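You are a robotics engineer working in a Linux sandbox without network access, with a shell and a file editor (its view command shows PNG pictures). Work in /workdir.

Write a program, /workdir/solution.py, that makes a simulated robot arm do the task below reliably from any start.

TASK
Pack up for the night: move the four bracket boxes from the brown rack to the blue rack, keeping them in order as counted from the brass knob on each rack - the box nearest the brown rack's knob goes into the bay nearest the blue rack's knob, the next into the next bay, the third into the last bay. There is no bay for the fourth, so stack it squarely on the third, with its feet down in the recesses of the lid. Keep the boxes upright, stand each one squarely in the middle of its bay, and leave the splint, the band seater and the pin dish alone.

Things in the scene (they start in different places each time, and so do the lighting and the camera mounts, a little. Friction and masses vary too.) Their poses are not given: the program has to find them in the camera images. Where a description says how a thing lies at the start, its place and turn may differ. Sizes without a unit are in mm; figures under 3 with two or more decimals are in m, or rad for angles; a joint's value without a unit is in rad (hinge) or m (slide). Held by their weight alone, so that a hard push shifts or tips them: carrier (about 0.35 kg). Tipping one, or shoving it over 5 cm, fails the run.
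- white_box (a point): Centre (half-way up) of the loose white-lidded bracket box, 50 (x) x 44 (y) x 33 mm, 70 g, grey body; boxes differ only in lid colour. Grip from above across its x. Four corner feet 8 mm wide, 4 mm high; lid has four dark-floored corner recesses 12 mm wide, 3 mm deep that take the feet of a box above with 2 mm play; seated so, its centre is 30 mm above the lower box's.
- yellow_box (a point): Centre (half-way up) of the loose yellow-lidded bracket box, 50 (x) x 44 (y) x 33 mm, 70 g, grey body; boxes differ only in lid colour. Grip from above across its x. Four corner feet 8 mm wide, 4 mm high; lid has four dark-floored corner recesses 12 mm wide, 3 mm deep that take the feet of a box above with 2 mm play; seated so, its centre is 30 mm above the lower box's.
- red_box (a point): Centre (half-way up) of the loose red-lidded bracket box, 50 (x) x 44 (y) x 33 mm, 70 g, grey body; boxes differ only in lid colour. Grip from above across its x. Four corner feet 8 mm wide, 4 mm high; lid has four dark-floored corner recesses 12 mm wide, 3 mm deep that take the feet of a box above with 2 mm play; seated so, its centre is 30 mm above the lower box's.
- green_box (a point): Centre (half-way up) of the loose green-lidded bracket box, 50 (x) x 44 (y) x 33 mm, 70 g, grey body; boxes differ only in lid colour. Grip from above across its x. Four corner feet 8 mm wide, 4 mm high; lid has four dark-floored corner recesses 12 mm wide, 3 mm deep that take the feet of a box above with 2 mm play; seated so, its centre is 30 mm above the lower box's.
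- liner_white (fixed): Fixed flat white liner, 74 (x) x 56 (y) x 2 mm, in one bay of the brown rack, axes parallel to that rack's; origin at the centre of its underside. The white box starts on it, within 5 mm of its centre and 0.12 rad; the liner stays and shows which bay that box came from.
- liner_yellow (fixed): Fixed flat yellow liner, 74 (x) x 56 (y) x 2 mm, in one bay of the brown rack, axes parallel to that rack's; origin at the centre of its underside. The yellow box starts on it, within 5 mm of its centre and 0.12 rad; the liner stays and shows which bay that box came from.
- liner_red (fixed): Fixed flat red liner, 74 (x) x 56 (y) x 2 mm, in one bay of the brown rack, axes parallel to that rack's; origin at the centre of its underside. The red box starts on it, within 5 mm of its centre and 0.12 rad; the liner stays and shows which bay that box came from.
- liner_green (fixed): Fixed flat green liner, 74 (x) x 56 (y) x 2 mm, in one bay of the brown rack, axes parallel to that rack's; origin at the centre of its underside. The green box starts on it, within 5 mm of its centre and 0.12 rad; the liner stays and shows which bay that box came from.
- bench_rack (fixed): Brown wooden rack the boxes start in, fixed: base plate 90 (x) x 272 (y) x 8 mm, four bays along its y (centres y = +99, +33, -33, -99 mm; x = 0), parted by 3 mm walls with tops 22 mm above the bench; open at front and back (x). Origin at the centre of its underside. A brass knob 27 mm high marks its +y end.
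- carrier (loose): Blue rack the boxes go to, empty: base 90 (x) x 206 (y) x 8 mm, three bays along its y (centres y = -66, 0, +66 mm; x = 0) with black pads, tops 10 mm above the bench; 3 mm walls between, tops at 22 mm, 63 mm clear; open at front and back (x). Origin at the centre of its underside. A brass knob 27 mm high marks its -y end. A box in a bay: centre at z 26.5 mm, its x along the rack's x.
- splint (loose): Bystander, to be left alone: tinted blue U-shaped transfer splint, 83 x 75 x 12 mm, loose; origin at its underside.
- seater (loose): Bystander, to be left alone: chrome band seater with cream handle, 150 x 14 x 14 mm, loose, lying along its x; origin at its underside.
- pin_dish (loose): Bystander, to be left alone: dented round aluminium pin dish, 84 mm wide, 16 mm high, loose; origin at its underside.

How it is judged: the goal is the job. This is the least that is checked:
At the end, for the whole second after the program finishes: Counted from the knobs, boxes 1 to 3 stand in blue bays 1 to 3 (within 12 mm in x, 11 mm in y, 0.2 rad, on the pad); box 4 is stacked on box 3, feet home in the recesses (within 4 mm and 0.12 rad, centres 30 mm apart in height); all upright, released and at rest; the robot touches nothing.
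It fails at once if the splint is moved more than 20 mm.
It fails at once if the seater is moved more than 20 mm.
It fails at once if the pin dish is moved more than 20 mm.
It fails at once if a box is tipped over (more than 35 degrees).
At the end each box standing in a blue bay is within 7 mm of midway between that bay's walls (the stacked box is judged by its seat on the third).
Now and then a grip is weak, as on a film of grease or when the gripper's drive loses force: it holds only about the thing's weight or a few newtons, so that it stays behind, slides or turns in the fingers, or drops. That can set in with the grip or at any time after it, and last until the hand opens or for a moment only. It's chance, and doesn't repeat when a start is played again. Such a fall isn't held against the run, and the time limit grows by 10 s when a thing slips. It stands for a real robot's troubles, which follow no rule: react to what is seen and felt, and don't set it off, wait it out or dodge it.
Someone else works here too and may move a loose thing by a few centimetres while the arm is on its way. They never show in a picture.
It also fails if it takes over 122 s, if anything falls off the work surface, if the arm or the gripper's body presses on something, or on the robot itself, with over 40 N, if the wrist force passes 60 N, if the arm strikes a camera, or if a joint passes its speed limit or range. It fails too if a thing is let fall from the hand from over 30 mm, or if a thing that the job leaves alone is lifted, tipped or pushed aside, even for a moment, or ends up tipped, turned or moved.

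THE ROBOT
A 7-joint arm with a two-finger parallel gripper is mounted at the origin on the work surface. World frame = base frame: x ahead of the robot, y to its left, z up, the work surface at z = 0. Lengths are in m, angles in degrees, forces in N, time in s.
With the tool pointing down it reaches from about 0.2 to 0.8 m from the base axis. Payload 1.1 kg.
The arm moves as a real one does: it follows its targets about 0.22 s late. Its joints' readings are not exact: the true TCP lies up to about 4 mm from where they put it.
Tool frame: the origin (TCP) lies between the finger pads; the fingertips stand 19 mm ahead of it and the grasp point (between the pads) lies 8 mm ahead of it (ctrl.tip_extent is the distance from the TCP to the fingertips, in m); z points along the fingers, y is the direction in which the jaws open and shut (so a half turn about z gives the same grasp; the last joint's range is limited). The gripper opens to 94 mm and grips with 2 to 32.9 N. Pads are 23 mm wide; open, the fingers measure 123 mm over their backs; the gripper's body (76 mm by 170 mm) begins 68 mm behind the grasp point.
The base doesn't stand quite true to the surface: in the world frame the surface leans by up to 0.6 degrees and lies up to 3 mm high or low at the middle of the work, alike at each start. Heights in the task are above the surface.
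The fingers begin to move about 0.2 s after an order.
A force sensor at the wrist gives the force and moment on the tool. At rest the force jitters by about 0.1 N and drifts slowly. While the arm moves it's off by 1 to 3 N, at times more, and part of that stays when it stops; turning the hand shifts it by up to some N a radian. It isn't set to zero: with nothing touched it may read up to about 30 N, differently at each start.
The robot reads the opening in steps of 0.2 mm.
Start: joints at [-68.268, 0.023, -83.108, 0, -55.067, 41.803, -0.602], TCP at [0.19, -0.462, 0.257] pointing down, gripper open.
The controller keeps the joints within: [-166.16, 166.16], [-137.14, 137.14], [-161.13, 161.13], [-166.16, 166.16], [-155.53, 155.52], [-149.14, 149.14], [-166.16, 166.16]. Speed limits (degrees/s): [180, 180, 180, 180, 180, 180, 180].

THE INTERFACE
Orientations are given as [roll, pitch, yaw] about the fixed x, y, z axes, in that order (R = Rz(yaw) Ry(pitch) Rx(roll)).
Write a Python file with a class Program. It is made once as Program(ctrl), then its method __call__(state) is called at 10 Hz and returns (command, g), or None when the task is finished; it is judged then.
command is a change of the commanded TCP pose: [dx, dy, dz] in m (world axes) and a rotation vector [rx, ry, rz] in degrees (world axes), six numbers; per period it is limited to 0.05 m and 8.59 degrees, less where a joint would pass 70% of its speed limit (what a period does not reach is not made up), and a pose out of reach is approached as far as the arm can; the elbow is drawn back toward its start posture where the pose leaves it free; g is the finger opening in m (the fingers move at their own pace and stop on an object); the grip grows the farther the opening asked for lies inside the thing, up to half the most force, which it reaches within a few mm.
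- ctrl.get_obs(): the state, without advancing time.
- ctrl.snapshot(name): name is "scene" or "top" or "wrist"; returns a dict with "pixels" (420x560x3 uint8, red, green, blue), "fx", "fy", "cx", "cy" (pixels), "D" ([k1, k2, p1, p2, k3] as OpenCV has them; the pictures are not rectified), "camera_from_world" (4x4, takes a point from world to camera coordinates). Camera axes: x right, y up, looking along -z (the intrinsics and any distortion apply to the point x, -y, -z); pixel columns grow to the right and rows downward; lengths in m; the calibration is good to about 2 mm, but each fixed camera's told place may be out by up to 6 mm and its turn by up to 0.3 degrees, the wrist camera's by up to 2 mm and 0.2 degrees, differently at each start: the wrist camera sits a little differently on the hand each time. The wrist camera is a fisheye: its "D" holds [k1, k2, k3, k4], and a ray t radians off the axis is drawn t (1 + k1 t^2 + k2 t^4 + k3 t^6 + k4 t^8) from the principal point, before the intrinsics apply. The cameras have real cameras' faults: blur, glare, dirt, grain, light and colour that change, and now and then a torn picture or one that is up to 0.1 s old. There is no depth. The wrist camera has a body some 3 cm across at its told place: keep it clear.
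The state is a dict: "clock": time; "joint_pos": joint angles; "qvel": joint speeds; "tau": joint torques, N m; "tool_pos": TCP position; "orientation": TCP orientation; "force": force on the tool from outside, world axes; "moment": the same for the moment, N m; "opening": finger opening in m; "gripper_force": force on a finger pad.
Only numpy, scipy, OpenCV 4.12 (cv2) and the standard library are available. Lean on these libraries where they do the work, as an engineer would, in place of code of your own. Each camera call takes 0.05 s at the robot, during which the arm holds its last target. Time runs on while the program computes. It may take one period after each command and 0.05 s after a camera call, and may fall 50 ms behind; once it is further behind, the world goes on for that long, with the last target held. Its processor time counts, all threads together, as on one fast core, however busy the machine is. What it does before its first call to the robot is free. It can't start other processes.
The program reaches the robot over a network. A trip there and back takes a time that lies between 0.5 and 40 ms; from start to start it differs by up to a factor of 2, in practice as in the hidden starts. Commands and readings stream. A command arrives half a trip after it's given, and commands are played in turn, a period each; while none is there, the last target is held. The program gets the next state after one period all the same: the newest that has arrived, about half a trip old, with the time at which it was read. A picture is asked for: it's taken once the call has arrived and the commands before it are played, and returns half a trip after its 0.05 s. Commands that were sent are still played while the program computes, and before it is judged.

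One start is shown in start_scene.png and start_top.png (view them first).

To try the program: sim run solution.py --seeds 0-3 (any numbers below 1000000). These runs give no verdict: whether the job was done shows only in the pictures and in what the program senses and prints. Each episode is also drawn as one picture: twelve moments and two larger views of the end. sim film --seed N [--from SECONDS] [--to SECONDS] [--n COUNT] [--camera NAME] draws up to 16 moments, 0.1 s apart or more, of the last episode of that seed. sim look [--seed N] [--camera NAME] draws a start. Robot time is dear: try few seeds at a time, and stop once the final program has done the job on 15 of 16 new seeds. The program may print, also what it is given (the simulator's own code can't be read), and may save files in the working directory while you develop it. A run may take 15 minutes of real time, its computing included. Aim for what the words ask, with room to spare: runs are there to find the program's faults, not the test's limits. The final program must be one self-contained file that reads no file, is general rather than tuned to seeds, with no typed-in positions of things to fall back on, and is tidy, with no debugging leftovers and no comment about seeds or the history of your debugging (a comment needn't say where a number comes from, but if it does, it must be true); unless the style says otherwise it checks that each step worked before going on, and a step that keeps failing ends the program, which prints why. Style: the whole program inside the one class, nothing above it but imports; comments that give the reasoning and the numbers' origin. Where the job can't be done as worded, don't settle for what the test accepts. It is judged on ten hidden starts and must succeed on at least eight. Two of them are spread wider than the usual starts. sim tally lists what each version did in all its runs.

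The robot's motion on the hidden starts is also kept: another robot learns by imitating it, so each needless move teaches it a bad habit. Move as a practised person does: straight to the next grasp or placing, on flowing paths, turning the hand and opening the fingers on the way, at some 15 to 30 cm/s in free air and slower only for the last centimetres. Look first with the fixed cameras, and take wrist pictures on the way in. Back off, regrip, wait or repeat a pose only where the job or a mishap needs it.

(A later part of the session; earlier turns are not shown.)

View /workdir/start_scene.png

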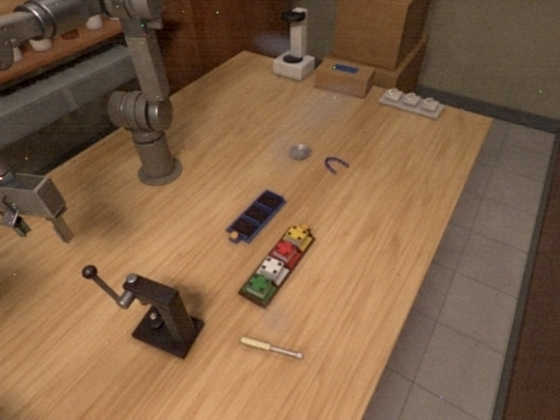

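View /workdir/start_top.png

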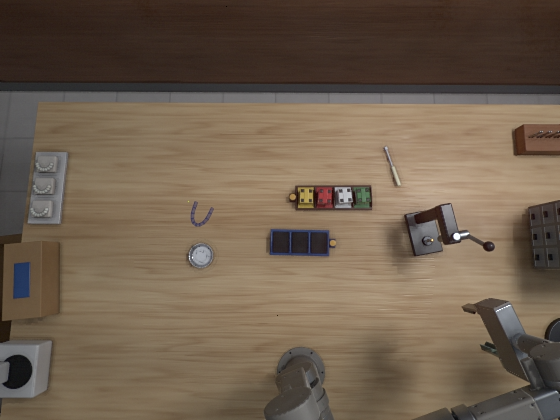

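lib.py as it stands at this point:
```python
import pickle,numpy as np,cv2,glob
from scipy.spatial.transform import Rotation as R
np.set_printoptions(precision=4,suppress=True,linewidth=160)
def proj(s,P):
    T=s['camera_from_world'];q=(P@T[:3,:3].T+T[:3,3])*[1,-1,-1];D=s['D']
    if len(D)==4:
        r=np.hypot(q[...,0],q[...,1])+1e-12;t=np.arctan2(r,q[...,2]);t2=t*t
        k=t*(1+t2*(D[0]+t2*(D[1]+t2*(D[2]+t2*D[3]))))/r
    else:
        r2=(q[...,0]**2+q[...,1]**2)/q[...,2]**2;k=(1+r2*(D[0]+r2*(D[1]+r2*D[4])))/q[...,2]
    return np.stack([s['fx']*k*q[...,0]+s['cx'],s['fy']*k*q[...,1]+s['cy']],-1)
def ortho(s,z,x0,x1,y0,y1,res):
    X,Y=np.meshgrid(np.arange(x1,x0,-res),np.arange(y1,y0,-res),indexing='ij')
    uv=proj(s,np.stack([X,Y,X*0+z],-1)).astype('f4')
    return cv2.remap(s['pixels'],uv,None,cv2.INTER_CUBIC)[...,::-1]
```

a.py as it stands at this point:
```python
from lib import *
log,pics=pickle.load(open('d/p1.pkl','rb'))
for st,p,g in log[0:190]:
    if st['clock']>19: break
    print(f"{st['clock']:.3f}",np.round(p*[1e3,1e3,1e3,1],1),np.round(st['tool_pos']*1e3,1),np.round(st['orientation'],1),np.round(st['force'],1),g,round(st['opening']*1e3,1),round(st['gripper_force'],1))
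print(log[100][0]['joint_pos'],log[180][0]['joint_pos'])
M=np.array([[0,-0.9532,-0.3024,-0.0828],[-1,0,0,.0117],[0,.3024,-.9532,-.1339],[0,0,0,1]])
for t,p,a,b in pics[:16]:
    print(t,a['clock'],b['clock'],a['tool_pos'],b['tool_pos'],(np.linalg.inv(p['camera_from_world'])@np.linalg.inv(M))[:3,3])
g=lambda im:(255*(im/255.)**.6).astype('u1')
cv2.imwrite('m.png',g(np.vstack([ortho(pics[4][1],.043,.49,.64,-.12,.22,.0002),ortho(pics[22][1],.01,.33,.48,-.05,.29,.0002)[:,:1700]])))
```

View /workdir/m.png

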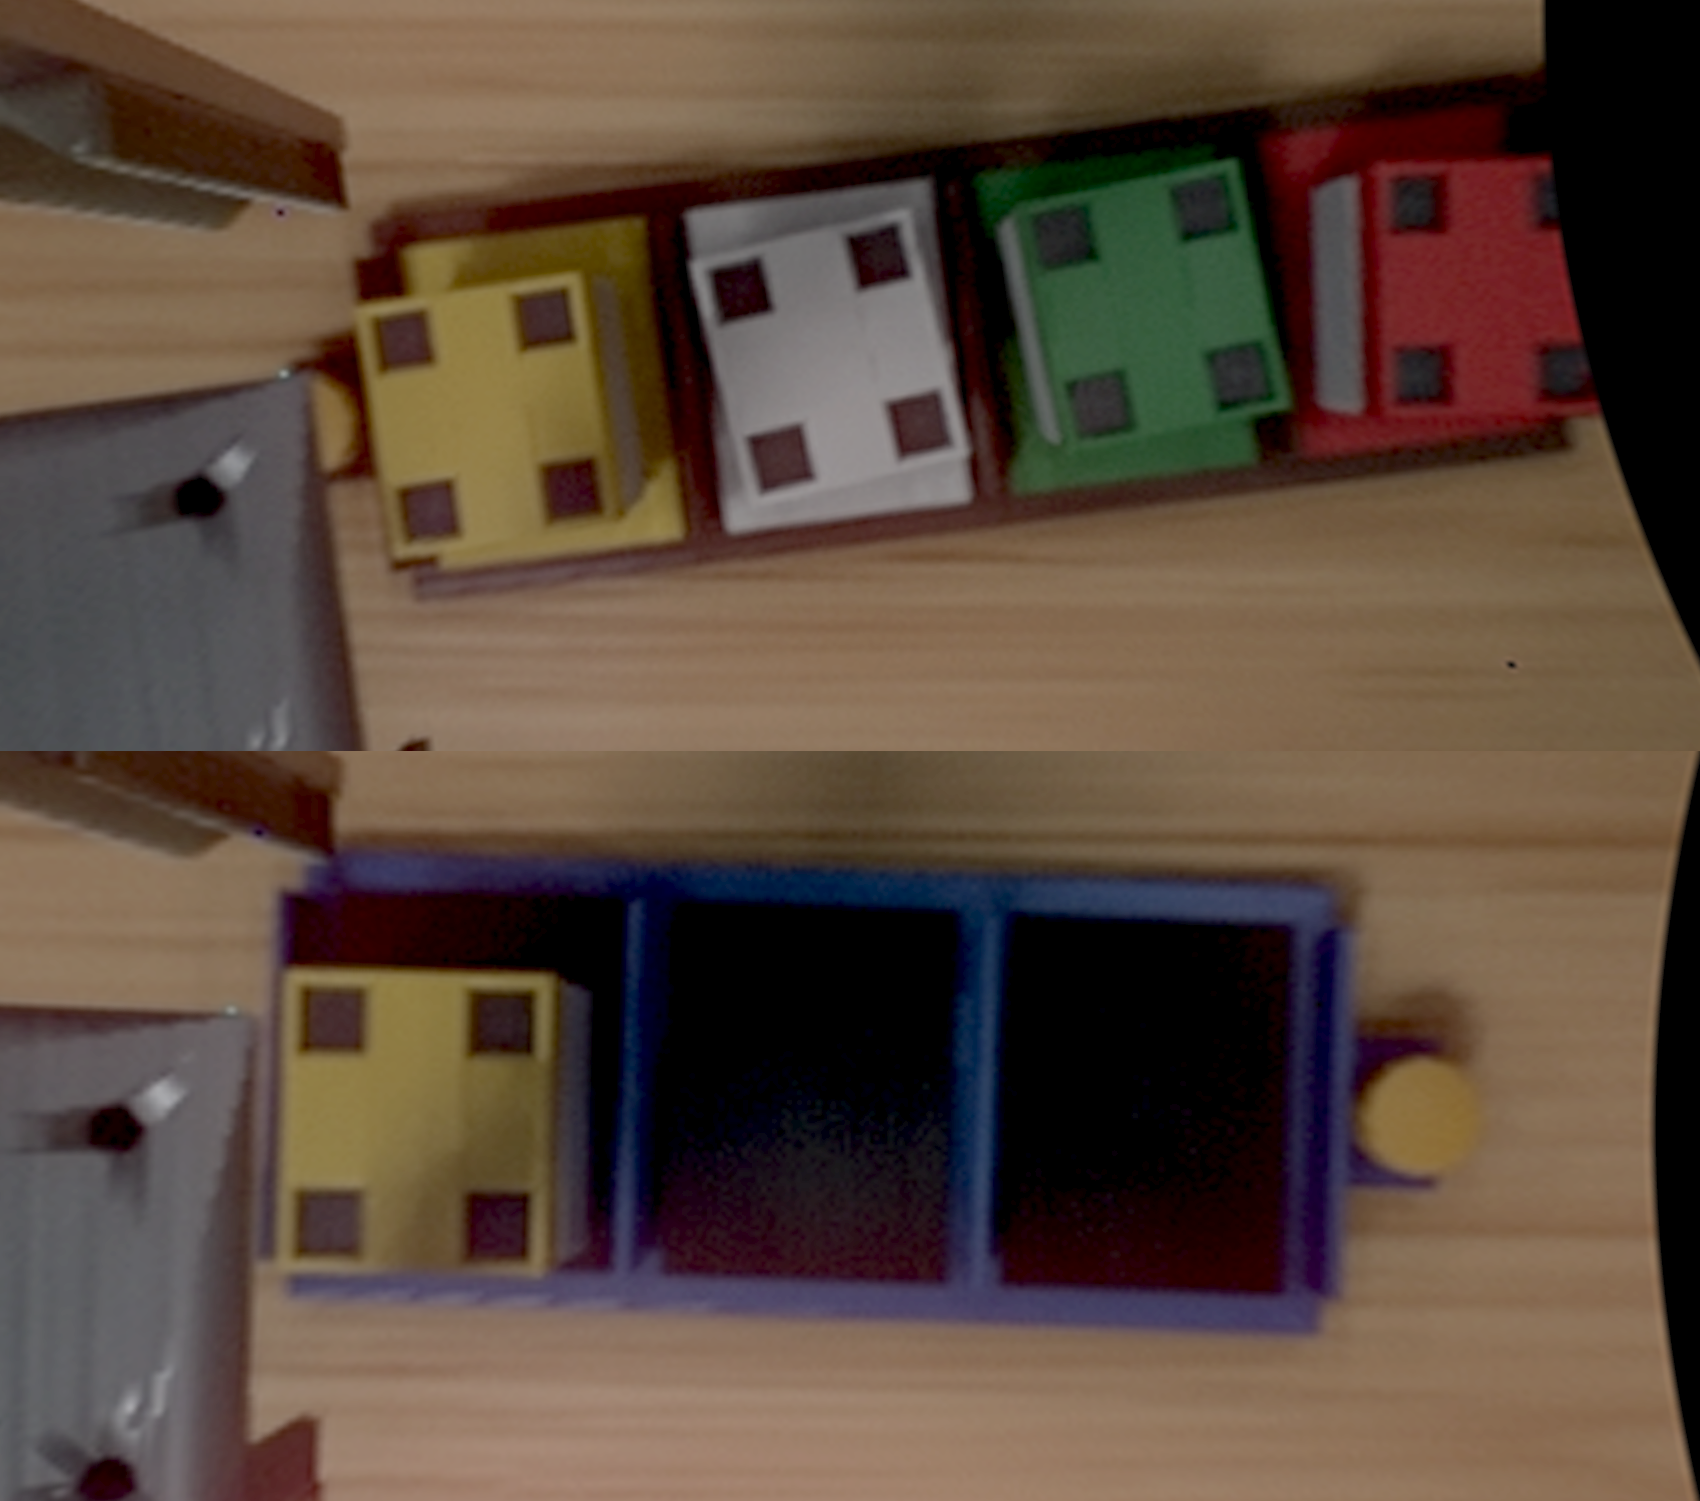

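```bash
cd /workdir; cat > a.py <<'E'
from lib import *
ims=[]
for f in sorted(glob.glob('d/start*')):
    d=pickle.load(open(f,'rb'));w=d['wrist']
    im=w['pixels'][200:360,100:480,::-1];im=(255*(im/255.)**.6).astype('u1')
    im=cv2.resize(im,None,fx=1.8,fy=1.8)
    for r in(240,250,300): cv2.line(im,(0,int((r-200)*1.8)),(700,int((r-200)*1.8)),(0,255,0),1)
    for c in(260,385): cv2.line(im,(int((c-100)*1.8),0),(int((c-100)*1.8),400),(0,255,0),1)
    ims.append(im);print(w['fx'],w['cx'],w['cy'],end=' | ')
ims.append(ims[0]*0)
cv2.imwrite('m.png',np.vstack([np.hstack(ims[i:i+3]) for i in range(0,15,3)]))
E
python3 a.py
```

View /workdir/m.png

```text
232.00187499999998 276.4025 208.84375 | 232.00187499999998 276.4025 208.84375 | 232.00187499999998 276.4025 208.84375 | 232.00187499999998 276.4025 208.84375 | 232.00187499999998 276.4025 208.84375 | 232.00187499999998 276.4025 208.84375 | 232.00187499999998 276.4025 208.84375 | 232.00187499999998 276.4025 208.84375 | 232.00187499999998 276.4025 208.84375 | 232.00187499999998 276.4025 208.84375 | 232.00187499999998 276.4025 208.84375 | 232.00187499999998 276.4025 208.84375 | 232.00187499999998 276.4025 208.84375 | 232.00187499999998 276.4025 208.84375 |
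```

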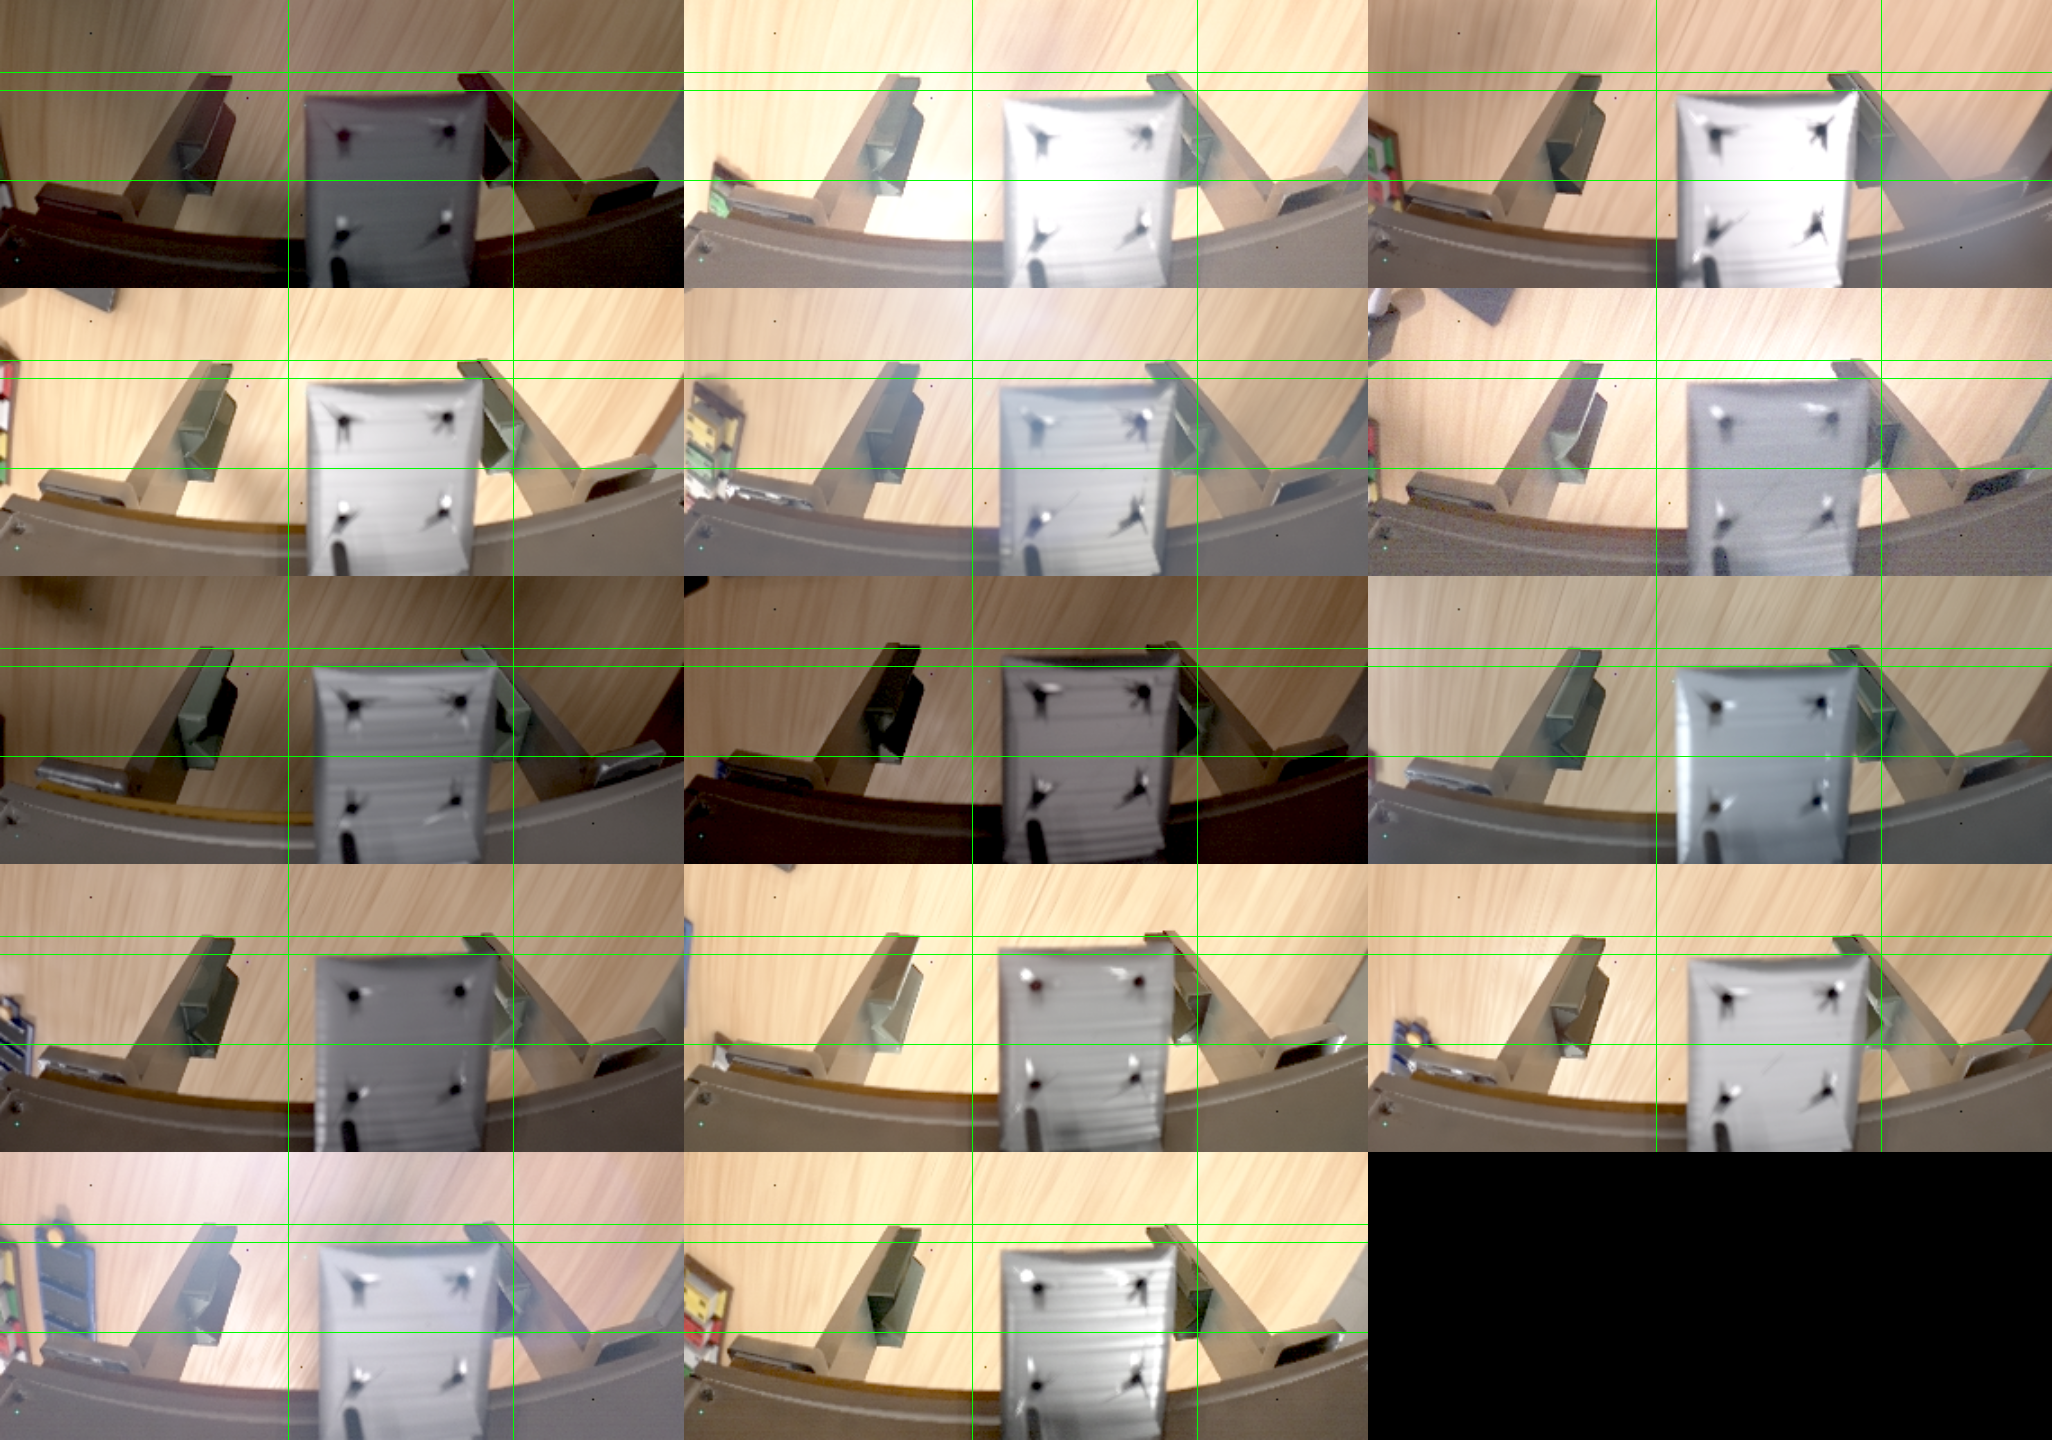

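```bash
cd /workdir; cat > vis.py <<'E'
import itertools
import cv2
import numpy as np
from scipy.optimize import linear_sum_assignment
from scipy.spatial.transform import Rotation

class V:
    BOX = np.array([[-.025, -.022, -.033], [.025, .022, 0]])
    LID_CONTRAST = {"white": (.33, .34, .33), "yellow": (.6, .6, -.3), "red": (1, -.4, 0), "green": (-.4, 1, 0)}
    LID_HUE = {"white": (0, 0), "yellow": (.06, .25), "red": (.38, 0), "green": (-.25, .2)}
    BENCH_RGB = np.array([1, .75, .52])
    @staticmethod
    def frame(position=(0, 0, 0), yaw=0.):
        T = np.eye(4)
        T[:2, :2] = [[np.cos(yaw), -np.sin(yaw)], [np.sin(yaw), np.cos(yaw)]]
        T[:3, 3] = position
        return T
    @staticmethod
    def apply(T, points):
        return points @ T[:3, :3].T + T[:3, 3]
    @staticmethod
    def yaw_of(T):
        return np.arctan2(T[1, 0], T[0, 0])
    @staticmethod
    def shifted(T, delta):
        out = T.copy()
        out[:3, 3] += delta[:3]
        out[:3, :3] = Rotation.from_rotvec(delta[3:6]).as_matrix() @ T[:3, :3]
        return out
    @staticmethod
    def difference(A, B):
        return np.r_[A[:3, 3] - B[:3, 3], Rotation.from_matrix(A[:3, :3] @ B[:3, :3].T).as_rotvec()]
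    def project(self, view, points):
        q = self.apply(view["camera_from_world"], points) * [1, -1, -1]
        D, r = view["D"], np.hypot(q[..., 0], q[..., 1]) + 1e-12
        if len(D) == 4:
            t, k = np.arctan2(r, q[..., 2]), D
        else:
            t, k = r / q[..., 2], D[[0, 1, 4]]
        scale = t * np.polyval(np.r_[k[::-1], 1], t * t) / r
        return q[..., :2] * scale[..., None] * [view["fx"], view["fy"]] + [view["cx"], view["cy"]]
    @staticmethod
    def sample(image, pixels):
        return cv2.remap(image, pixels.astype(np.float32), None, cv2.INTER_LINEAR)
    def blank(self, view, mask, pose, bounds):
        lattice = np.array(list(itertools.product(*np.linspace(*bounds, 3).T)))
        hull = cv2.convexHull(np.int32(self.project(view, self.apply(pose, lattice)).round()))
        cv2.fillConvexPoly(mask, hull, 0)
        cv2.polylines(mask, [hull], True, 0, 4)
    def prepare(self, view, tool=None, opening=0):
        view = dict(view)
        view["image"] = cv2.GaussianBlur(view["pixels"].astype(np.float32), (0, 0), .8)
        view["eye"] = np.linalg.inv(view["camera_from_world"])[:3, 3]
        bench = np.median(view["image"][110:240:4, 110:450:4], axis=(0, 1)) + 1
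        view["balance"] = self.BENCH_RGB / bench
        view["level"] = bench.mean()
        clear = np.zeros(view["pixels"].shape[:2], np.float32)
        clear[3:-3, 3:-3] = 1
        if tool is not None:
            clear[295:] = clear[242:, 262:385] = 0
            for side in (-1, 1):
                self.blank(view, clear, tool, [[-.012, side * (opening / 2 + .001), -.06], [.012, side * (opening / 2 + .016), .019]])
        view["clear"] = clear
        return view
    @staticmethod
    def rectangle(centre, half, counts, span):
        points, normals = [], []
        for axis, sign in itertools.product((0, 1), (-1, 1)):
            for along in np.linspace(-span, span, counts[axis]):
                normal = sign * np.eye(3)[axis]
                points.append(centre + normal * half[axis] + np.eye(3)[1 - axis] * half[1 - axis] * along)
                normals.append(normal)
        return np.array(points), np.array(normals)
    def lid_edges(self, eye):
        parts = [self.rectangle(np.array([x, y, 0]), (.006, .006), (4, 4), .6) for x in (-.017, .017) for y in (-.014, .014)]
        points, normals = map(np.vstack, zip(*parts))
        points[((points - eye) * normals).sum(1) > 0, 2] = -.002
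        return points, normals
    def rack_edges(self, eye, length):
        points, normals = self.rectangle(np.zeros(3), (.045, length / 2), (26, 12), .95)
        ends = normals[:, 1] != 0
        points[ends, 0] *= .8
        slope = ((points - eye) * normals).sum(1) / eye[2]
        points[slope > 0, 2] = .008
        wall = ends & (slope > 2.5 / 14)
        points[wall] += [0, 0, .014] - .0025 * normals[wall]
        return points, normals
    def edges(self, view, name, pose):
        eye = self.apply(np.linalg.inv(pose), view["eye"])
        if name in self.LID_HUE:
            return *self.lid_edges(eye), np.float32(self.LID_CONTRAST[name])
        return *self.rack_edges(eye, {"blue": .206, "brown": .272}[name]), np.float32({"blue": (1, 0, -.7), "brown": (.6, .4, 0)}[name])
    def hue_distances(self, view, rgb):
        rgb = rgb * view["balance"]
        hue = -np.diff(rgb, axis=-1) / (rgb.sum(-1, keepdims=True) + 1e-6)
        self.hue = hue
        return np.linalg.norm(hue[..., None, :] - np.array(list(self.LID_HUE.values())), axis=-1)
    def search(self, view, clear, name, guess, reach, turns, cell):
        points, normals, contrast = self.edges(view, name, guess)
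        centre = guess[:3, 3]
        half = int(np.linalg.norm(points, axis=1).max() * 1.15 / cell) + 2
        n = half + int(reach / cell)
        grid = np.moveaxis(np.mgrid[-n:n + 1, -n:n + 1, 0:1][..., 0], 0, -1) * cell + centre
        pixels = self.project(view, grid)
        flat, seen = self.sample(view["image"], pixels), self.sample(clear, pixels)[..., None] > .99
        grey = cv2.GaussianBlur(flat @ contrast, (0, 0), .7)
        slope = np.dstack(np.gradient(grey))
        size = np.linalg.norm(slope, axis=2, keepdims=True)
        slope = np.float32(seen * slope / np.hypot(size, .04 * view["level"]))
        allowed = True
        if name in self.LID_HUE:
            mean = cv2.blur(flat * seen, (int(.03 / cell) | 1,) * 2)[half:-half, half:-half]
            allowed = self.hue_distances(view, mean).argmin(-1) == list(self.LID_HUE).index(name)
        best, found = -1, guess
        for turn in turns:
            pose = self.shifted(guess, [0, 0, 0, 0, 0, turn])
            rays = self.apply(pose, points) - view["eye"]
            hits = view["eye"] + rays * (centre[2] - view["eye"][2]) / rays[:, 2:]
            cells = np.clip(np.rint((hits - centre)[:, :2] / cell).astype(int) + half, 0, 2 * half)
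            template = np.zeros((2 * half + 1, 2 * half + 1, 2), np.float32)
            np.add.at(template, tuple(cells.T), (normals @ pose[:3, :3].T)[:, :2] / len(points))
            scores = cv2.matchTemplate(slope, template, cv2.TM_CCORR) * allowed
            _, score, _, (j, i) = cv2.minMaxLoc(scores)
            if score > best:
                pose[:3, 3] = grid[i + half, j + half]
                best, found = score, pose
        return found, best
    def refine(self, view, clear, name, start, freedom, reach=4):
        points, normals, contrast = self.edges(view, name, start)
        pose, swell = start, 0.
        prior = np.diag(1 / np.square(np.r_[freedom, .5]))
        for width in (reach, 3, 2):
            world = self.apply(pose, points)
            outward = normals @ pose[:3, :3].T
            pixels = self.project(view, world)
            motion = (self.project(view, world[:, None] + 1e-4 * np.eye(3)) - pixels[:, None]) / 1e-4
            across = np.einsum("ni,nij->nj", np.cross(outward, pose[:3, 2]), motion)[:, ::-1] * [1, -1]
            across /= np.linalg.norm(across, axis=1, keepdims=True)
            gain = np.einsum("nij,nj->ni", motion, across)
            steps = np.arange(-width - 1, width + 1.1, .5)
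            line = pixels[:, None] + across[:, None] * (steps[:, None] + swell)
            profile = self.sample(view["image"], line) @ contrast
            rise = profile[:, 2:] - profile[:, :-2]
            peak = rise[:, 1:-1].argmax(1) + 1
            a, b, c = (rise[np.arange(len(peak)), peak + k] for k in (-1, 0, 1))
            miss = steps[peak + 1] + .25 * (c - a) / np.maximum(2 * b - a - c, 1e-6)
            seen = self.sample(clear, pixels[None])[0] > .99
            if seen.sum() < 10:
                return None
            usual = max(np.percentile(b[seen], 70), 1.)
            sharp = seen & (b >= a) & (b >= c) & (b > .2 * usual)
            miss = np.where(sharp, miss, 0)
            J = np.c_[gain, np.cross(world - pose[:3, 3], gain), np.ones(len(gain))]
            offset, left = np.r_[self.difference(pose, start), swell], miss
            for scale in (width, 1., .6, .6):
                weight = sharp * np.clip(b / usual, 0, 1) / (1 + (left / scale) ** 2) / .4 ** 2
                information = J.T @ (J * weight[:, None]) + prior
                step = np.linalg.solve(information, J.T @ (weight * miss) - prior @ offset)
                left = miss - J @ step
            pose, swell = self.shifted(pose, step), swell + step[6]
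        good = sharp & (abs(left) < 1)
        return pose, np.linalg.inv(information)[:6, :6], good.sum(), seen.sum(), swell, usual, left[good].std()
E
cat > a.py <<'E'
from lib import *
from vis import V
import time
cv2.setNumThreads(1)
v=V();ims=[]
for f in sorted(glob.glob('d/start*')):
  d=pickle.load(open(f,'rb'))
  for cam in('top','scene'):
    t=time.process_time()
    w=v.prepare(d[cam]);clear=w['clear'].copy();im=cv2.resize(w['pixels'][...,::-1],None,fx=2,fy=2);o=cam[:3]
    for n in('brown','blue'):
        p,s=v.search(w,clear,n,v.frame((.5,0,0)),.33,np.radians(np.arange(-90,90,5)),.004)
        r=v.refine(w,clear,n,p,[.02,.02,1e-4,1e-4,1e-4,.2],3)
        o+=f' | {n} {s:.2f} {r[0][:2,3]*1e3//1} {np.degrees(v.yaw_of(r[0])):.1f} {r[2]}/{r[3]}'
        for q in v.project(w,v.apply(r[0],v.edges(w,n,r[0])[0])): cv2.circle(im,tuple(np.int32(q*2+1)),1,(0,255,0) if n=='blue' else (255,255,0),-1)
        if n=='brown':
            v.blank(w,clear,r[0],[[-.045,-.136,0],[.045,.136,.03]])
            px=v.project(w,v.apply(r[0],np.array([[[x,y,.043] for x in(-.003,0,.003)] for y in(.099,.033,-.033,-.099)])))
            v.hue_distances(w,v.sample(w['image'],px).mean(1));h=v.hue[np.argsort(v.hue[:,0])]
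    print(o,round(time.process_time()-t,2),h.round(2).ravel())
    ims.append(im[220:620,380:800])
cv2.imwrite('m.png',np.vstack([np.hstack(ims[i:i+4]) for i in range(0,16,4)]))
log,pics=pickle.load(open('d/p1.pkl','rb'))
M=np.array([[0,-0.9532,-0.3024,-0.0828],[-1,0,0,.0117],[0,.3024,-.9532,-.1339],[0,0,0,1]])
for n,g,idx in(('yellow',v.frame((.551,.1285,.043),.15),range(8)),('white',v.frame((.5625,.0615,.043),.15),[*range(16),22,*range(23,31)]),('blue',v.frame((.4055,.134,0),0),range(46)),('yellow',v.frame((.407,.2,.043),0),[20,21,22,36,37,38,41]),('white',v.frame((.407,.2,.073),0),[43,44,45])):
  for i in idx:
    tag,p,a,b=pics[i]
    if len(p['D'])==5: continue
    t=time.process_time()
    tool=np.linalg.inv(p['camera_from_world'])@np.linalg.inv(M)
    w=v.prepare(p,tool,a['opening']);clear=w['clear'].copy()
    if a['opening']<.052 and (n=='blue' or n=='yellow' and i>30): v.blank(w,clear,tool,[[-.022,-.025,-.004],[.022,.025,.03]])
    q,s=v.search(w,clear,n,g,.05,np.radians(np.arange(-16,17,4 if n=='blue' else 8)),.003 if n=='blue' else .0015)
    r=v.refine(w,clear,n,q,[.02,.02,.02,.005,.005,.2])
    if r: print(n,i,tag,f'{s:.2f}',(r[0][:3,3]*1e3).round(1),round(np.degrees(v.yaw_of(r[0])),1),(np.sqrt(np.diag(r[1]))[:3]*1e3).round(2),np.round(r[2:],2),round(time.process_time()-t,3))
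E
OMP_NUM_THREADS=1 OPENBLAS_NUM_THREADS=1 python3 a.py
```

```text
top | brown 0.85 [566.  30.] 7.7 72/76 | blue 0.96 [405. 134.] -1.7 76/76 0.42 [-0.1   0.17  0.02  0.03  0.09  0.19  0.37  0.02]
sce | brown 0.81 [575.   5.] 7.9 55/76 | blue 0.86 [413. 124.] -1.1 70/76 0.28 [-0.08  0.12  0.03  0.02  0.09  0.15  0.3   0.01]
top | brown 0.79 [466.  79.] -8.4 73/76 | blue 0.92 [638.  87.] 3.7 76/76 0.29 [-0.14  0.2   0.03  0.04  0.08  0.13  0.2   0.03]
sce | brown 0.70 [636.  61.] 3.8 50/76 | blue 0.60 [445.  32.] -8.6 53/76 0.27 [ 0.01 -0.03  0.03 -0.03  0.05 -0.01  0.09  0.09]
top | brown 0.95 [519.  20.] 4.8 76/76 | blue 0.95 [659. -90.] -2.2 72/76 0.27 [-0.15  0.19  0.03  0.04  0.1   0.21  0.41  0.03]
sce | brown 0.78 [525.  21.] 4.8 65/76 | blue 0.91 [665. -89.] -2.3 70/76 0.27 [-0.19  0.22  0.03  0.03  0.09  0.2   0.42  0.02]
top | brown 0.94 [564. -78.] -6.0 73/76 | blue 0.97 [714. -42.] 5.7 76/76 0.29 [-0.16  0.2   0.02  0.02  0.08  0.2   0.37  0.02]
sce | brown 0.80 [567. -71.] -6.2 63/76 | blue 0.88 [720. -39.] 5.5 63/76 0.31 [-0.1   0.14  0.03  0.03  0.08  0.16  0.24  0.02]
top | brown 0.84 [500. -29.] -7.2 75/76 | blue 0.96 [713.  48.] -7.8 76/76 0.31 [-0.17  0.21  0.04  0.02  0.1   0.22  0.39  0.02]
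sce | brown 0.79 [491. -22.] -7.2 59/76 | blue 0.86 [704.  51.] -8.1 67/76 0.3 [-0.15  0.21  0.02  0.01  0.08  0.21  0.39  0.02]
top | brown 0.82 [570.  42.] -2.0 74/76 | blue 0.96 [707.  91.] -2.9 75/76 0.29 [-0.17  0.23  0.03  0.04  0.1   0.21  0.41  0.02]
sce | brown 0.74 [571.  25.] -1.8 54/76 | blue 0.88 [710.  95.] -3.1 69/76 0.27 [-0.1   0.14  0.04  0.03  0.08  0.17  0.3   0.03]
top | brown 0.90 [590.  69.] -5.7 74/76 | blue 0.97 [392. 173.] -6.8 76/76 0.28 [-0.15  0.19  0.02  0.03  0.07  0.2   0.38  0.02]
sce | brown 0.70 [595.  60.] -5.5 64/76 | blue 0.89 [397. 165.] -7.0 69/76 0.27 [-0.18  0.2   0.03  0.03  0.09  0.16  0.34  0.02]
top | brown 0.94 [666. -47.] -3.9 75/76 | blue 0.96 [450.  93.] -8.1 75/76 0.32 [-0.12  0.18  0.04  0.04  0.09  0.2   0.37  0.02]
sce | brown 0.88 [667. -47.] -3.6 67/76 | blue 0.85 [450.  89.] -8.6 68/76 0.33 [-0.01  0.07  0.04  0.03  0.08  0.13  0.15  0.03]
top | brown 0.90 [594. 141.] -4.6 70/76 | blue 0.96 [402. 156.] 5.5 76/76 0.34 [-0.12  0.17  0.02  0.03  0.08  0.18  0.34  0.02]
sce | brown 0.80 [589. 149.] -5.0 60/76 | blue 0.86 [397. 166.] 5.1 69/76 0.31 [-0.19  0.18  0.01  0.01  0.08  0.19  0.35 -0.02]
top | brown 0.91 [668.  12.] 1.6 74/76 | blue 0.95 [532.  28.] -5.8 76/76 0.3 [-0.04  0.18  0.02  0.03  0.08  0.2   0.39  0.02]
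sce | brown 0.82 [666.  -3.] 1.6 63/76 | blue 0.86 [530.  30.] -5.9 67/76 0.29 [-0.01  0.16  0.04  0.02  0.09  0.17  0.38  0.03]
top | brown 0.83 [456.  95.] -7.4 73/76 | blue 0.96 [ 579. -116.] -5.8 75/76 0.3 [-0.12  0.19  0.03  0.03  0.1   0.2   0.4   0.02]
sce | brown 0.73 [446.  98.] -7.1 65/76 | blue 0.91 [ 575. -118.] -5.6 70/76 0.32 [-0.15  0.21  0.03  0.02  0.09  0.19  0.4   0.02]
top | brown 0.88 [669.  -8.] -4.2 75/76 | blue 0.97 [472.  44.] -8.5 76/76 0.32 [-0.14  0.18  0.04  0.04  0.1   0.19  0.38  0.01]
sce | brown 0.78 [659. -29.] -4.3 55/76 | blue 0.88 [463.  40.] -8.9 68/76 0.31 [-0.07  0.12  0.03  0.02  0.08  0.11  0.23  0.02]
top | brown 0.86 [549. -30.] 4.6 76/76 | blue 0.95 [ 430. -121.] 7.0 76/76 0.39 [-0.12  0.22  0.05  0.01  0.07  0.18  0.39  0.01]
sce | brown 0.80 [539. -48.] 4.8 61/76 | blue 0.88 [ 418. -117.] 7.1 69/76 0.4 [-0.02  0.14  0.04  0.03  0.08  0.15  0.21  0.05]
top | brown 0.88 [511.  -3.] -7.8 76/76 | blue 0.93 [661. -27.] -6.2 75/76 0.36 [-0.05  0.14  0.08  0.05  0.11  0.17  0.33  0.03]
sce | brown 0.84 [512.  -4.] -7.9 68/76 | blue 0.92 [663. -31.] -6.4 70/76 0.32 [-0.19  0.23  0.02  0.01  0.08  0.21  0.44  0.02]
yellow 0 h160 0.96 [557.1 122.3  44.6] 8.9 [0.11 0.31 1.02] [64.   64.   -0.12 22.61  0.19] 0.021
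yellow 1 mv 0.96 [557.  122.   45.5] 8.8 [0.11 0.3  1.  ] [64.   64.   -0.13 22.65  0.17] 0.02
yellow 2 mv 0.96 [557.2 121.9  46.1] 8.9 [0.11 0.29 0.92] [64.   64.   -0.16 23.66  0.18] 0.014
yellow 3 mv 0.96 [557.2 121.9  46.2] 8.9 [0.1  0.27 0.74] [64.   64.   -0.12 22.73  0.16] 0.014
yellow 4 h110 0.96 [557.2 121.6  46.8] 8.8 [0.1  0.27 0.7 ] [64.   64.   -0.02 22.79  0.22] 0.014
yellow 5 h75 0.70 [561.5  94.   46.6] 8.6 [0.13 0.26 0.75] [41.   64.   -0.07 20.65  0.39] 0.016
yellow 6 h40 0.51 [561.5  94.4  45.5] 8.9 [0.14 0.28 0.58] [24.   53.    0.07 12.83  0.34] 0.017
yellow 7 closed 0.48 [562.2  81.2  47.6] 13.6 [0.08 0.1  0.48] [33.   64.   -0.19 15.66  0.28] 0.016
white 0 h160 0.88 [568.5  54.2  45.7] 13.7 [0.09 0.09 0.95] [64.   64.   -0.27 26.65  0.18] 0.014
white 1 mv 0.88 [568.5  54.2  45.6] 13.7 [0.09 0.09 0.95] [64.   64.   -0.28 26.6   0.19] 0.015
white 2 mv 0.87 [568.5  54.2  45.6] 13.7 [0.09 0.08 0.87] [64.   64.   -0.28 27.68  0.21] 0.015
white 3 mv 0.88 [568.6  54.1  46.3] 13.7 [0.08 0.08 0.7 ] [64.   64.   -0.31 26.76  0.2 ] 0.014
white 4 h110 0.89 [568.6  54.1  46.9] 13.7 [0.07 0.07 0.62] [64.   64.   -0.3  26.74  0.19] 0.014
white 5 h75 0.90 [568.7  54.   47.4] 13.7 [0.06 0.06 0.43] [64.   64.   -0.29 23.25  0.23] 0.014
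white 6 h40 0.92 [568.8  53.9  47.9] 13.8 [0.05 0.05 0.28] [64.   64.   -0.31 20.68  0.27] 0.014
white 7 closed 0.92 [568.9  53.9  47.9] 13.8 [0.05 0.05 0.28] [64.   64.   -0.31 21.25  0.3 ] 0.014
white 8 lift 0.87 [568.6  54.1  46.4] 13.8 [0.08 0.08 0.74] [64.   64.   -0.28 26.68  0.21] 0.014
white 9 mv 0.87 [568.5  54.2  46. ] 13.7 [0.08 0.08 0.75] [64.   64.   -0.26 26.7   0.2 ] 0.014
white 10 mv 0.85 [568.2  54.2  45.8] 13.6 [0.08 0.08 0.77] [64.   64.   -0.38 24.22  0.18] 0.015
white 11 mv 0.85 [568.1  54.1  45.7] 13.5 [0.13 0.09 0.77] [64.   64.   -0.41 19.78  0.2 ] 0.014
white 12 mv 0.90 [568.3  53.8  45. ] 13.5 [0.24 0.12 0.81] [64.   64.   -0.31 17.8   0.15] 0.014
white 13 mv 0.88 [569.   53.2  44.1] 13.4 [0.42 0.19 0.95] [64.   64.   -0.27 17.68  0.22] 0.014
white 14 mv 0.90 [569.8  52.9  44. ] 13.7 [0.63 0.28 1.08] [64.   64.   -0.15 19.24  0.26] 0.016
white 15 over130 0.91 [571.7  52.2  42.6] 13.9 [0.81 0.36 1.19] [64.   64.   -0.08 20.53  0.24] 0.017
white 22 after 0.90 [570.8  52.5  44.6] 13.9 [0.79 0.34 1.  ] [63.   64.   -0.04 20.78  0.24] 0.017
white 23 h160 0.92 [568.4  55.   45.1] 13.8 [0.13 0.29 1.01] [64.   64.   -0.14 25.88  0.18] 0.015
white 24 mv 0.93 [568.4  55.2  44.7] 13.8 [0.13 0.3  1.02] [64.   64.   -0.12 25.02  0.18] 0.016
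white 25 mv 0.93 [568.5  54.8  46. ] 13.5 [0.13 0.28 0.91] [64.   64.   -0.17 25.53  0.17] 0.017
white 26 mv 0.92 [568.6  54.7  46.5] 13.7 [0.12 0.26 0.75] [64.   64.   -0.1  25.66  0.21] 0.017
white 27 h110 0.93 [568.6  54.7  46.6] 13.7 [0.11 0.25 0.69] [64.   64.   -0.08 25.84  0.21] 0.017
white 28 h75 0.55 [575.5  26.9  47.9] 13.5 [0.16 0.32 0.93] [33.   64.   -0.08 25.    0.31] 0.018
white 29 h40 0.43 [574.9  27.9  45.3] 13.3 [0.17 0.3  0.65] [20.   53.    0.32 16.    0.26] 0.016
white 30 closed 0.42 [572.   24.3  49.5] 13.5 [0.16 0.29 0.76] [22.   46.   -0.55  9.03  0.48] 0.02
blue 0 h160 0.67 [408.5 127.6   0.1] -1.8 [2.88 0.36 5.15] [43.   52.    0.16 10.62  0.34] 0.025
blue 1 mv 0.67 [408.  127.5  -0.4] -1.7 [2.9  0.37 5.15] [43.   52.    0.18 10.51  0.35] 0.024
blue 2 mv 0.66 [407.7 127.8  -0.2] -1.4 [2.89 0.34 4.88] [47.   52.    0.18 11.27  0.33] 0.026
blue 3 mv 0.63 [407.4 127.7  -0.1] -1.6 [2.76 0.33 4.3 ] [47.   50.    0.15 11.74  0.36] 0.021
blue 4 h110 0.63 [406.7 127.7  -0.9] -1.8 [2.75 0.31 4.09] [48.   50.    0.18 11.23  0.34] 0.024
blue 5 h75 0.61 [406.4 126.9  -0.6] -1.9 [2.66 0.29 3.41] [43.   48.    0.1  11.12  0.3 ] 0.026
blue 6 h40 0.59 [405.7 127.2  -0.2] -1.8 [2.66 0.23 2.84] [41.   46.   -0.04 11.6   0.3 ] 0.025
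blue 7 closed 0.61 [417.8 128.8   9.1] -1.5 [2.28 0.25 2.51] [38.   44.    0.09 11.49  0.33] 0.022
blue 8 lift 0.71 [407.2 127.4  -0.6] -1.6 [2.78 0.34 4.46] [48.   57.    0.16 10.75  0.32] 0.021
blue 9 mv 0.71 [411.4 127.2   6.2] -1.7 [1.06 0.29 1.74] [51.   57.   -0.56 10.61  0.37] 0.022
blue 10 mv 0.71 [410.9 127.3   4.9] -1.7 [1.55 0.28 2.73] [48.   56.   -0.39 10.62  0.42] 0.023
blue 11 mv 0.72 [407.9 127.1  -1.3] -1.9 [1.89 0.28 3.99] [48.   54.    0.2  10.59  0.38] 0.026
blue 12 mv 0.68 [409.4 127.6   0.3] -2.1 [1.27 0.31 3.64] [49.   53.    0.11 12.17  0.25] 0.026
blue 13 mv 0.73 [410.7 127.8   1.8] -2.2 [0.74 0.43 3.37] [53.   57.    0.12 12.72  0.22] 0.025
blue 14 mv 0.76 [411.5 127.7   3.5] -2.1 [0.35 0.53 3.17] [53.   58.    0.01 13.39  0.19] 0.021
blue 15 over130 0.79 [411.6 127.5   3.2] -1.8 [0.11 0.62 3.11] [57.   61.   -0.02 14.23  0.21] 0.021
blue 18 over75 0.73 [411.6 127.1   2.4] -1.8 [0.1  0.5  2.01] [53.   57.    0.04 14.61  0.22] 0.022
blue 19 over55 0.74 [411.6 126.9   2.5] -1.7 [0.09 0.45 1.64] [53.   57.    0.04 14.4   0.16] 0.023
blue 20 down 0.74 [411.6 126.7   2.4] -1.8 [0.08 0.42 1.41] [52.   56.    0.06 14.57  0.22] 0.022
blue 21 open 0.73 [411.9 127.5   4.8] -1.9 [0.07 0.21 0.56] [52.   56.   -0.8  14.66  0.21] 0.023
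blue 22 after 0.80 [411.9 127.6   4.4] -2.0 [0.07 0.18 0.7 ] [60.   64.   -0.29 13.96  0.21] 0.026
blue 23 h160 0.39 [410.7 129.7   3.4] -2.2 [3.4  1.52 5.45] [27.   32.    0.06  9.85  0.3 ] 0.025
blue 24 mv 0.39 [411.2 129.7   3.7] -2.4 [3.42 1.52 5.44] [25.   31.    0.06  9.68  0.21] 0.024
blue 25 mv 0.38 [411.6 130.2   4.6] -2.1 [3.45 1.51 5.21] [27.   32.    0.06  9.94  0.43] 0.024
blue 26 mv 0.38 [415.5 106.6  10. ] -1.3 [3.33 1.07 4.58] [23.   35.    0.12  8.54  0.43] 0.026
blue 27 h110 0.38 [417.  105.3  10.7] -1.6 [3.15 1.   4.15] [21.   35.    0.08  8.86  0.39] 0.023
blue 28 h75 0.35 [417.9 101.4  10.5] -2.1 [3.1  0.92 3.49] [17.   33.    0.09 10.22  0.16] 0.022
blue 29 h40 0.34 [418.   97.7   9.2] -2.5 [3.23 0.86 3.03] [16.   33.    0.05  7.78  0.24] 0.02
blue 30 closed 0.37 [415.6  98.8   8.1] -1.3 [3.09 0.85 2.97] [18.   35.    0.05  7.38  0.39] 0.022
blue 31 lift 0.43 [416.6  96.5  11.3] -1.6 [3.12 0.98 4.51] [23.   43.    0.05  8.23  0.31] 0.023
blue 32 mv 0.43 [418.1 130.1  11.5] -2.1 [3.09 1.43 4.52] [28.   34.    0.07  9.27  0.3 ] 0.023
blue 33 mv 0.49 [417.2 129.   11.2] -2.0 [2.78 1.24 4.43] [32.   38.    0.1   8.77  0.35] 0.02
blue 34 mv 0.54 [409.  129.5   0.8] -2.0 [2.24 0.83 4.25] [39.   42.    0.14  9.    0.37] 0.02
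blue 35 mv 0.54 [409.2 128.3  -0.1] -2.0 [1.48 0.39 3.81] [40.   42.    0.16 10.66  0.38] 0.02
blue 36 mv 0.67 [411.1 127.9   2.3] -2.4 [0.83 0.25 3.44] [46.   51.    0.02 11.41  0.24] 0.02
blue 37 mv 0.74 [411.5 128.1   3.5] -2.1 [0.38 0.44 3.21] [51.   56.   -0.   12.8   0.27] 0.019
blue 38 over130 0.79 [411.8 127.2   2.9] -2.0 [0.11 0.62 3.11] [57.   61.    0.02 13.92  0.2 ] 0.021
blue 41 over75 0.76 [411.8 127.3   2.6] -2.0 [0.11 0.57 2.6 ] [55.   59.    0.03 14.53  0.17] 0.022
blue 42 over55 0.73 [411.8 127.2   2.7] -2.0 [0.1  0.52 2.19] [53.   58.    0.04 14.57  0.2 ] 0.029
blue 43 down 0.73 [411.7 127.    2.6] -2.0 [0.1  0.49 1.91] [52.   57.    0.01 14.67  0.17] 0.025
blue 44 open 0.76 [411.8 127.4   4.3] -1.9 [0.07 0.23 0.77] [53.   60.   -0.46 15.92  0.16] 0.02
blue 45 after 0.84 [411.8 127.6   4.8] -2.0 [0.08 0.21 1.  ] [63.   76.   -0.26 13.1   0.25] 0.02
yellow 20 down 0.26 [407.5 192.1  46.8] -1.0 [0.12 0.43 0.96] [15.   16.   -0.5  10.82  0.14] 0.017
yellow 21 open 0.31 [407.4 191.2  47.7] -0.5 [0.13 0.46 0.77] [19.   21.   -0.15 13.28  0.42] 0.015
yellow 22 after 0.71 [407.4 192.4  47. ] -1.2 [0.09 0.29 0.76] [48.   48.   -0.13 21.58  0.24] 0.015
yellow 38 over130 0.47 [407.5 192.6  46.7] -1.4 [0.17 0.44 1.51] [32.   32.   -0.06 19.79  0.27] 0.015
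yellow 41 over75 0.44 [407.7 191.8  47.1] -2.3 [0.15 0.4  1.19] [32.   32.   -0.2  13.39  0.33] 0.019
white 43 down 0.34 [407.3 163.3  77.8] -0.7 [0.13 0.35 0.8 ] [17.   47.   -0.46  7.98  0.29] 0.02
white 44 open 0.34 [409.9 164.1  81.7] 9.4 [0.16 0.31 0.86] [11.   45.   -0.89  6.44  0.46] 0.021
white 45 after 0.75 [407.5 191.9  77.5] -1.3 [0.09 0.29 0.75] [48.   48.   -0.02 24.61  0.26] 0.017
```

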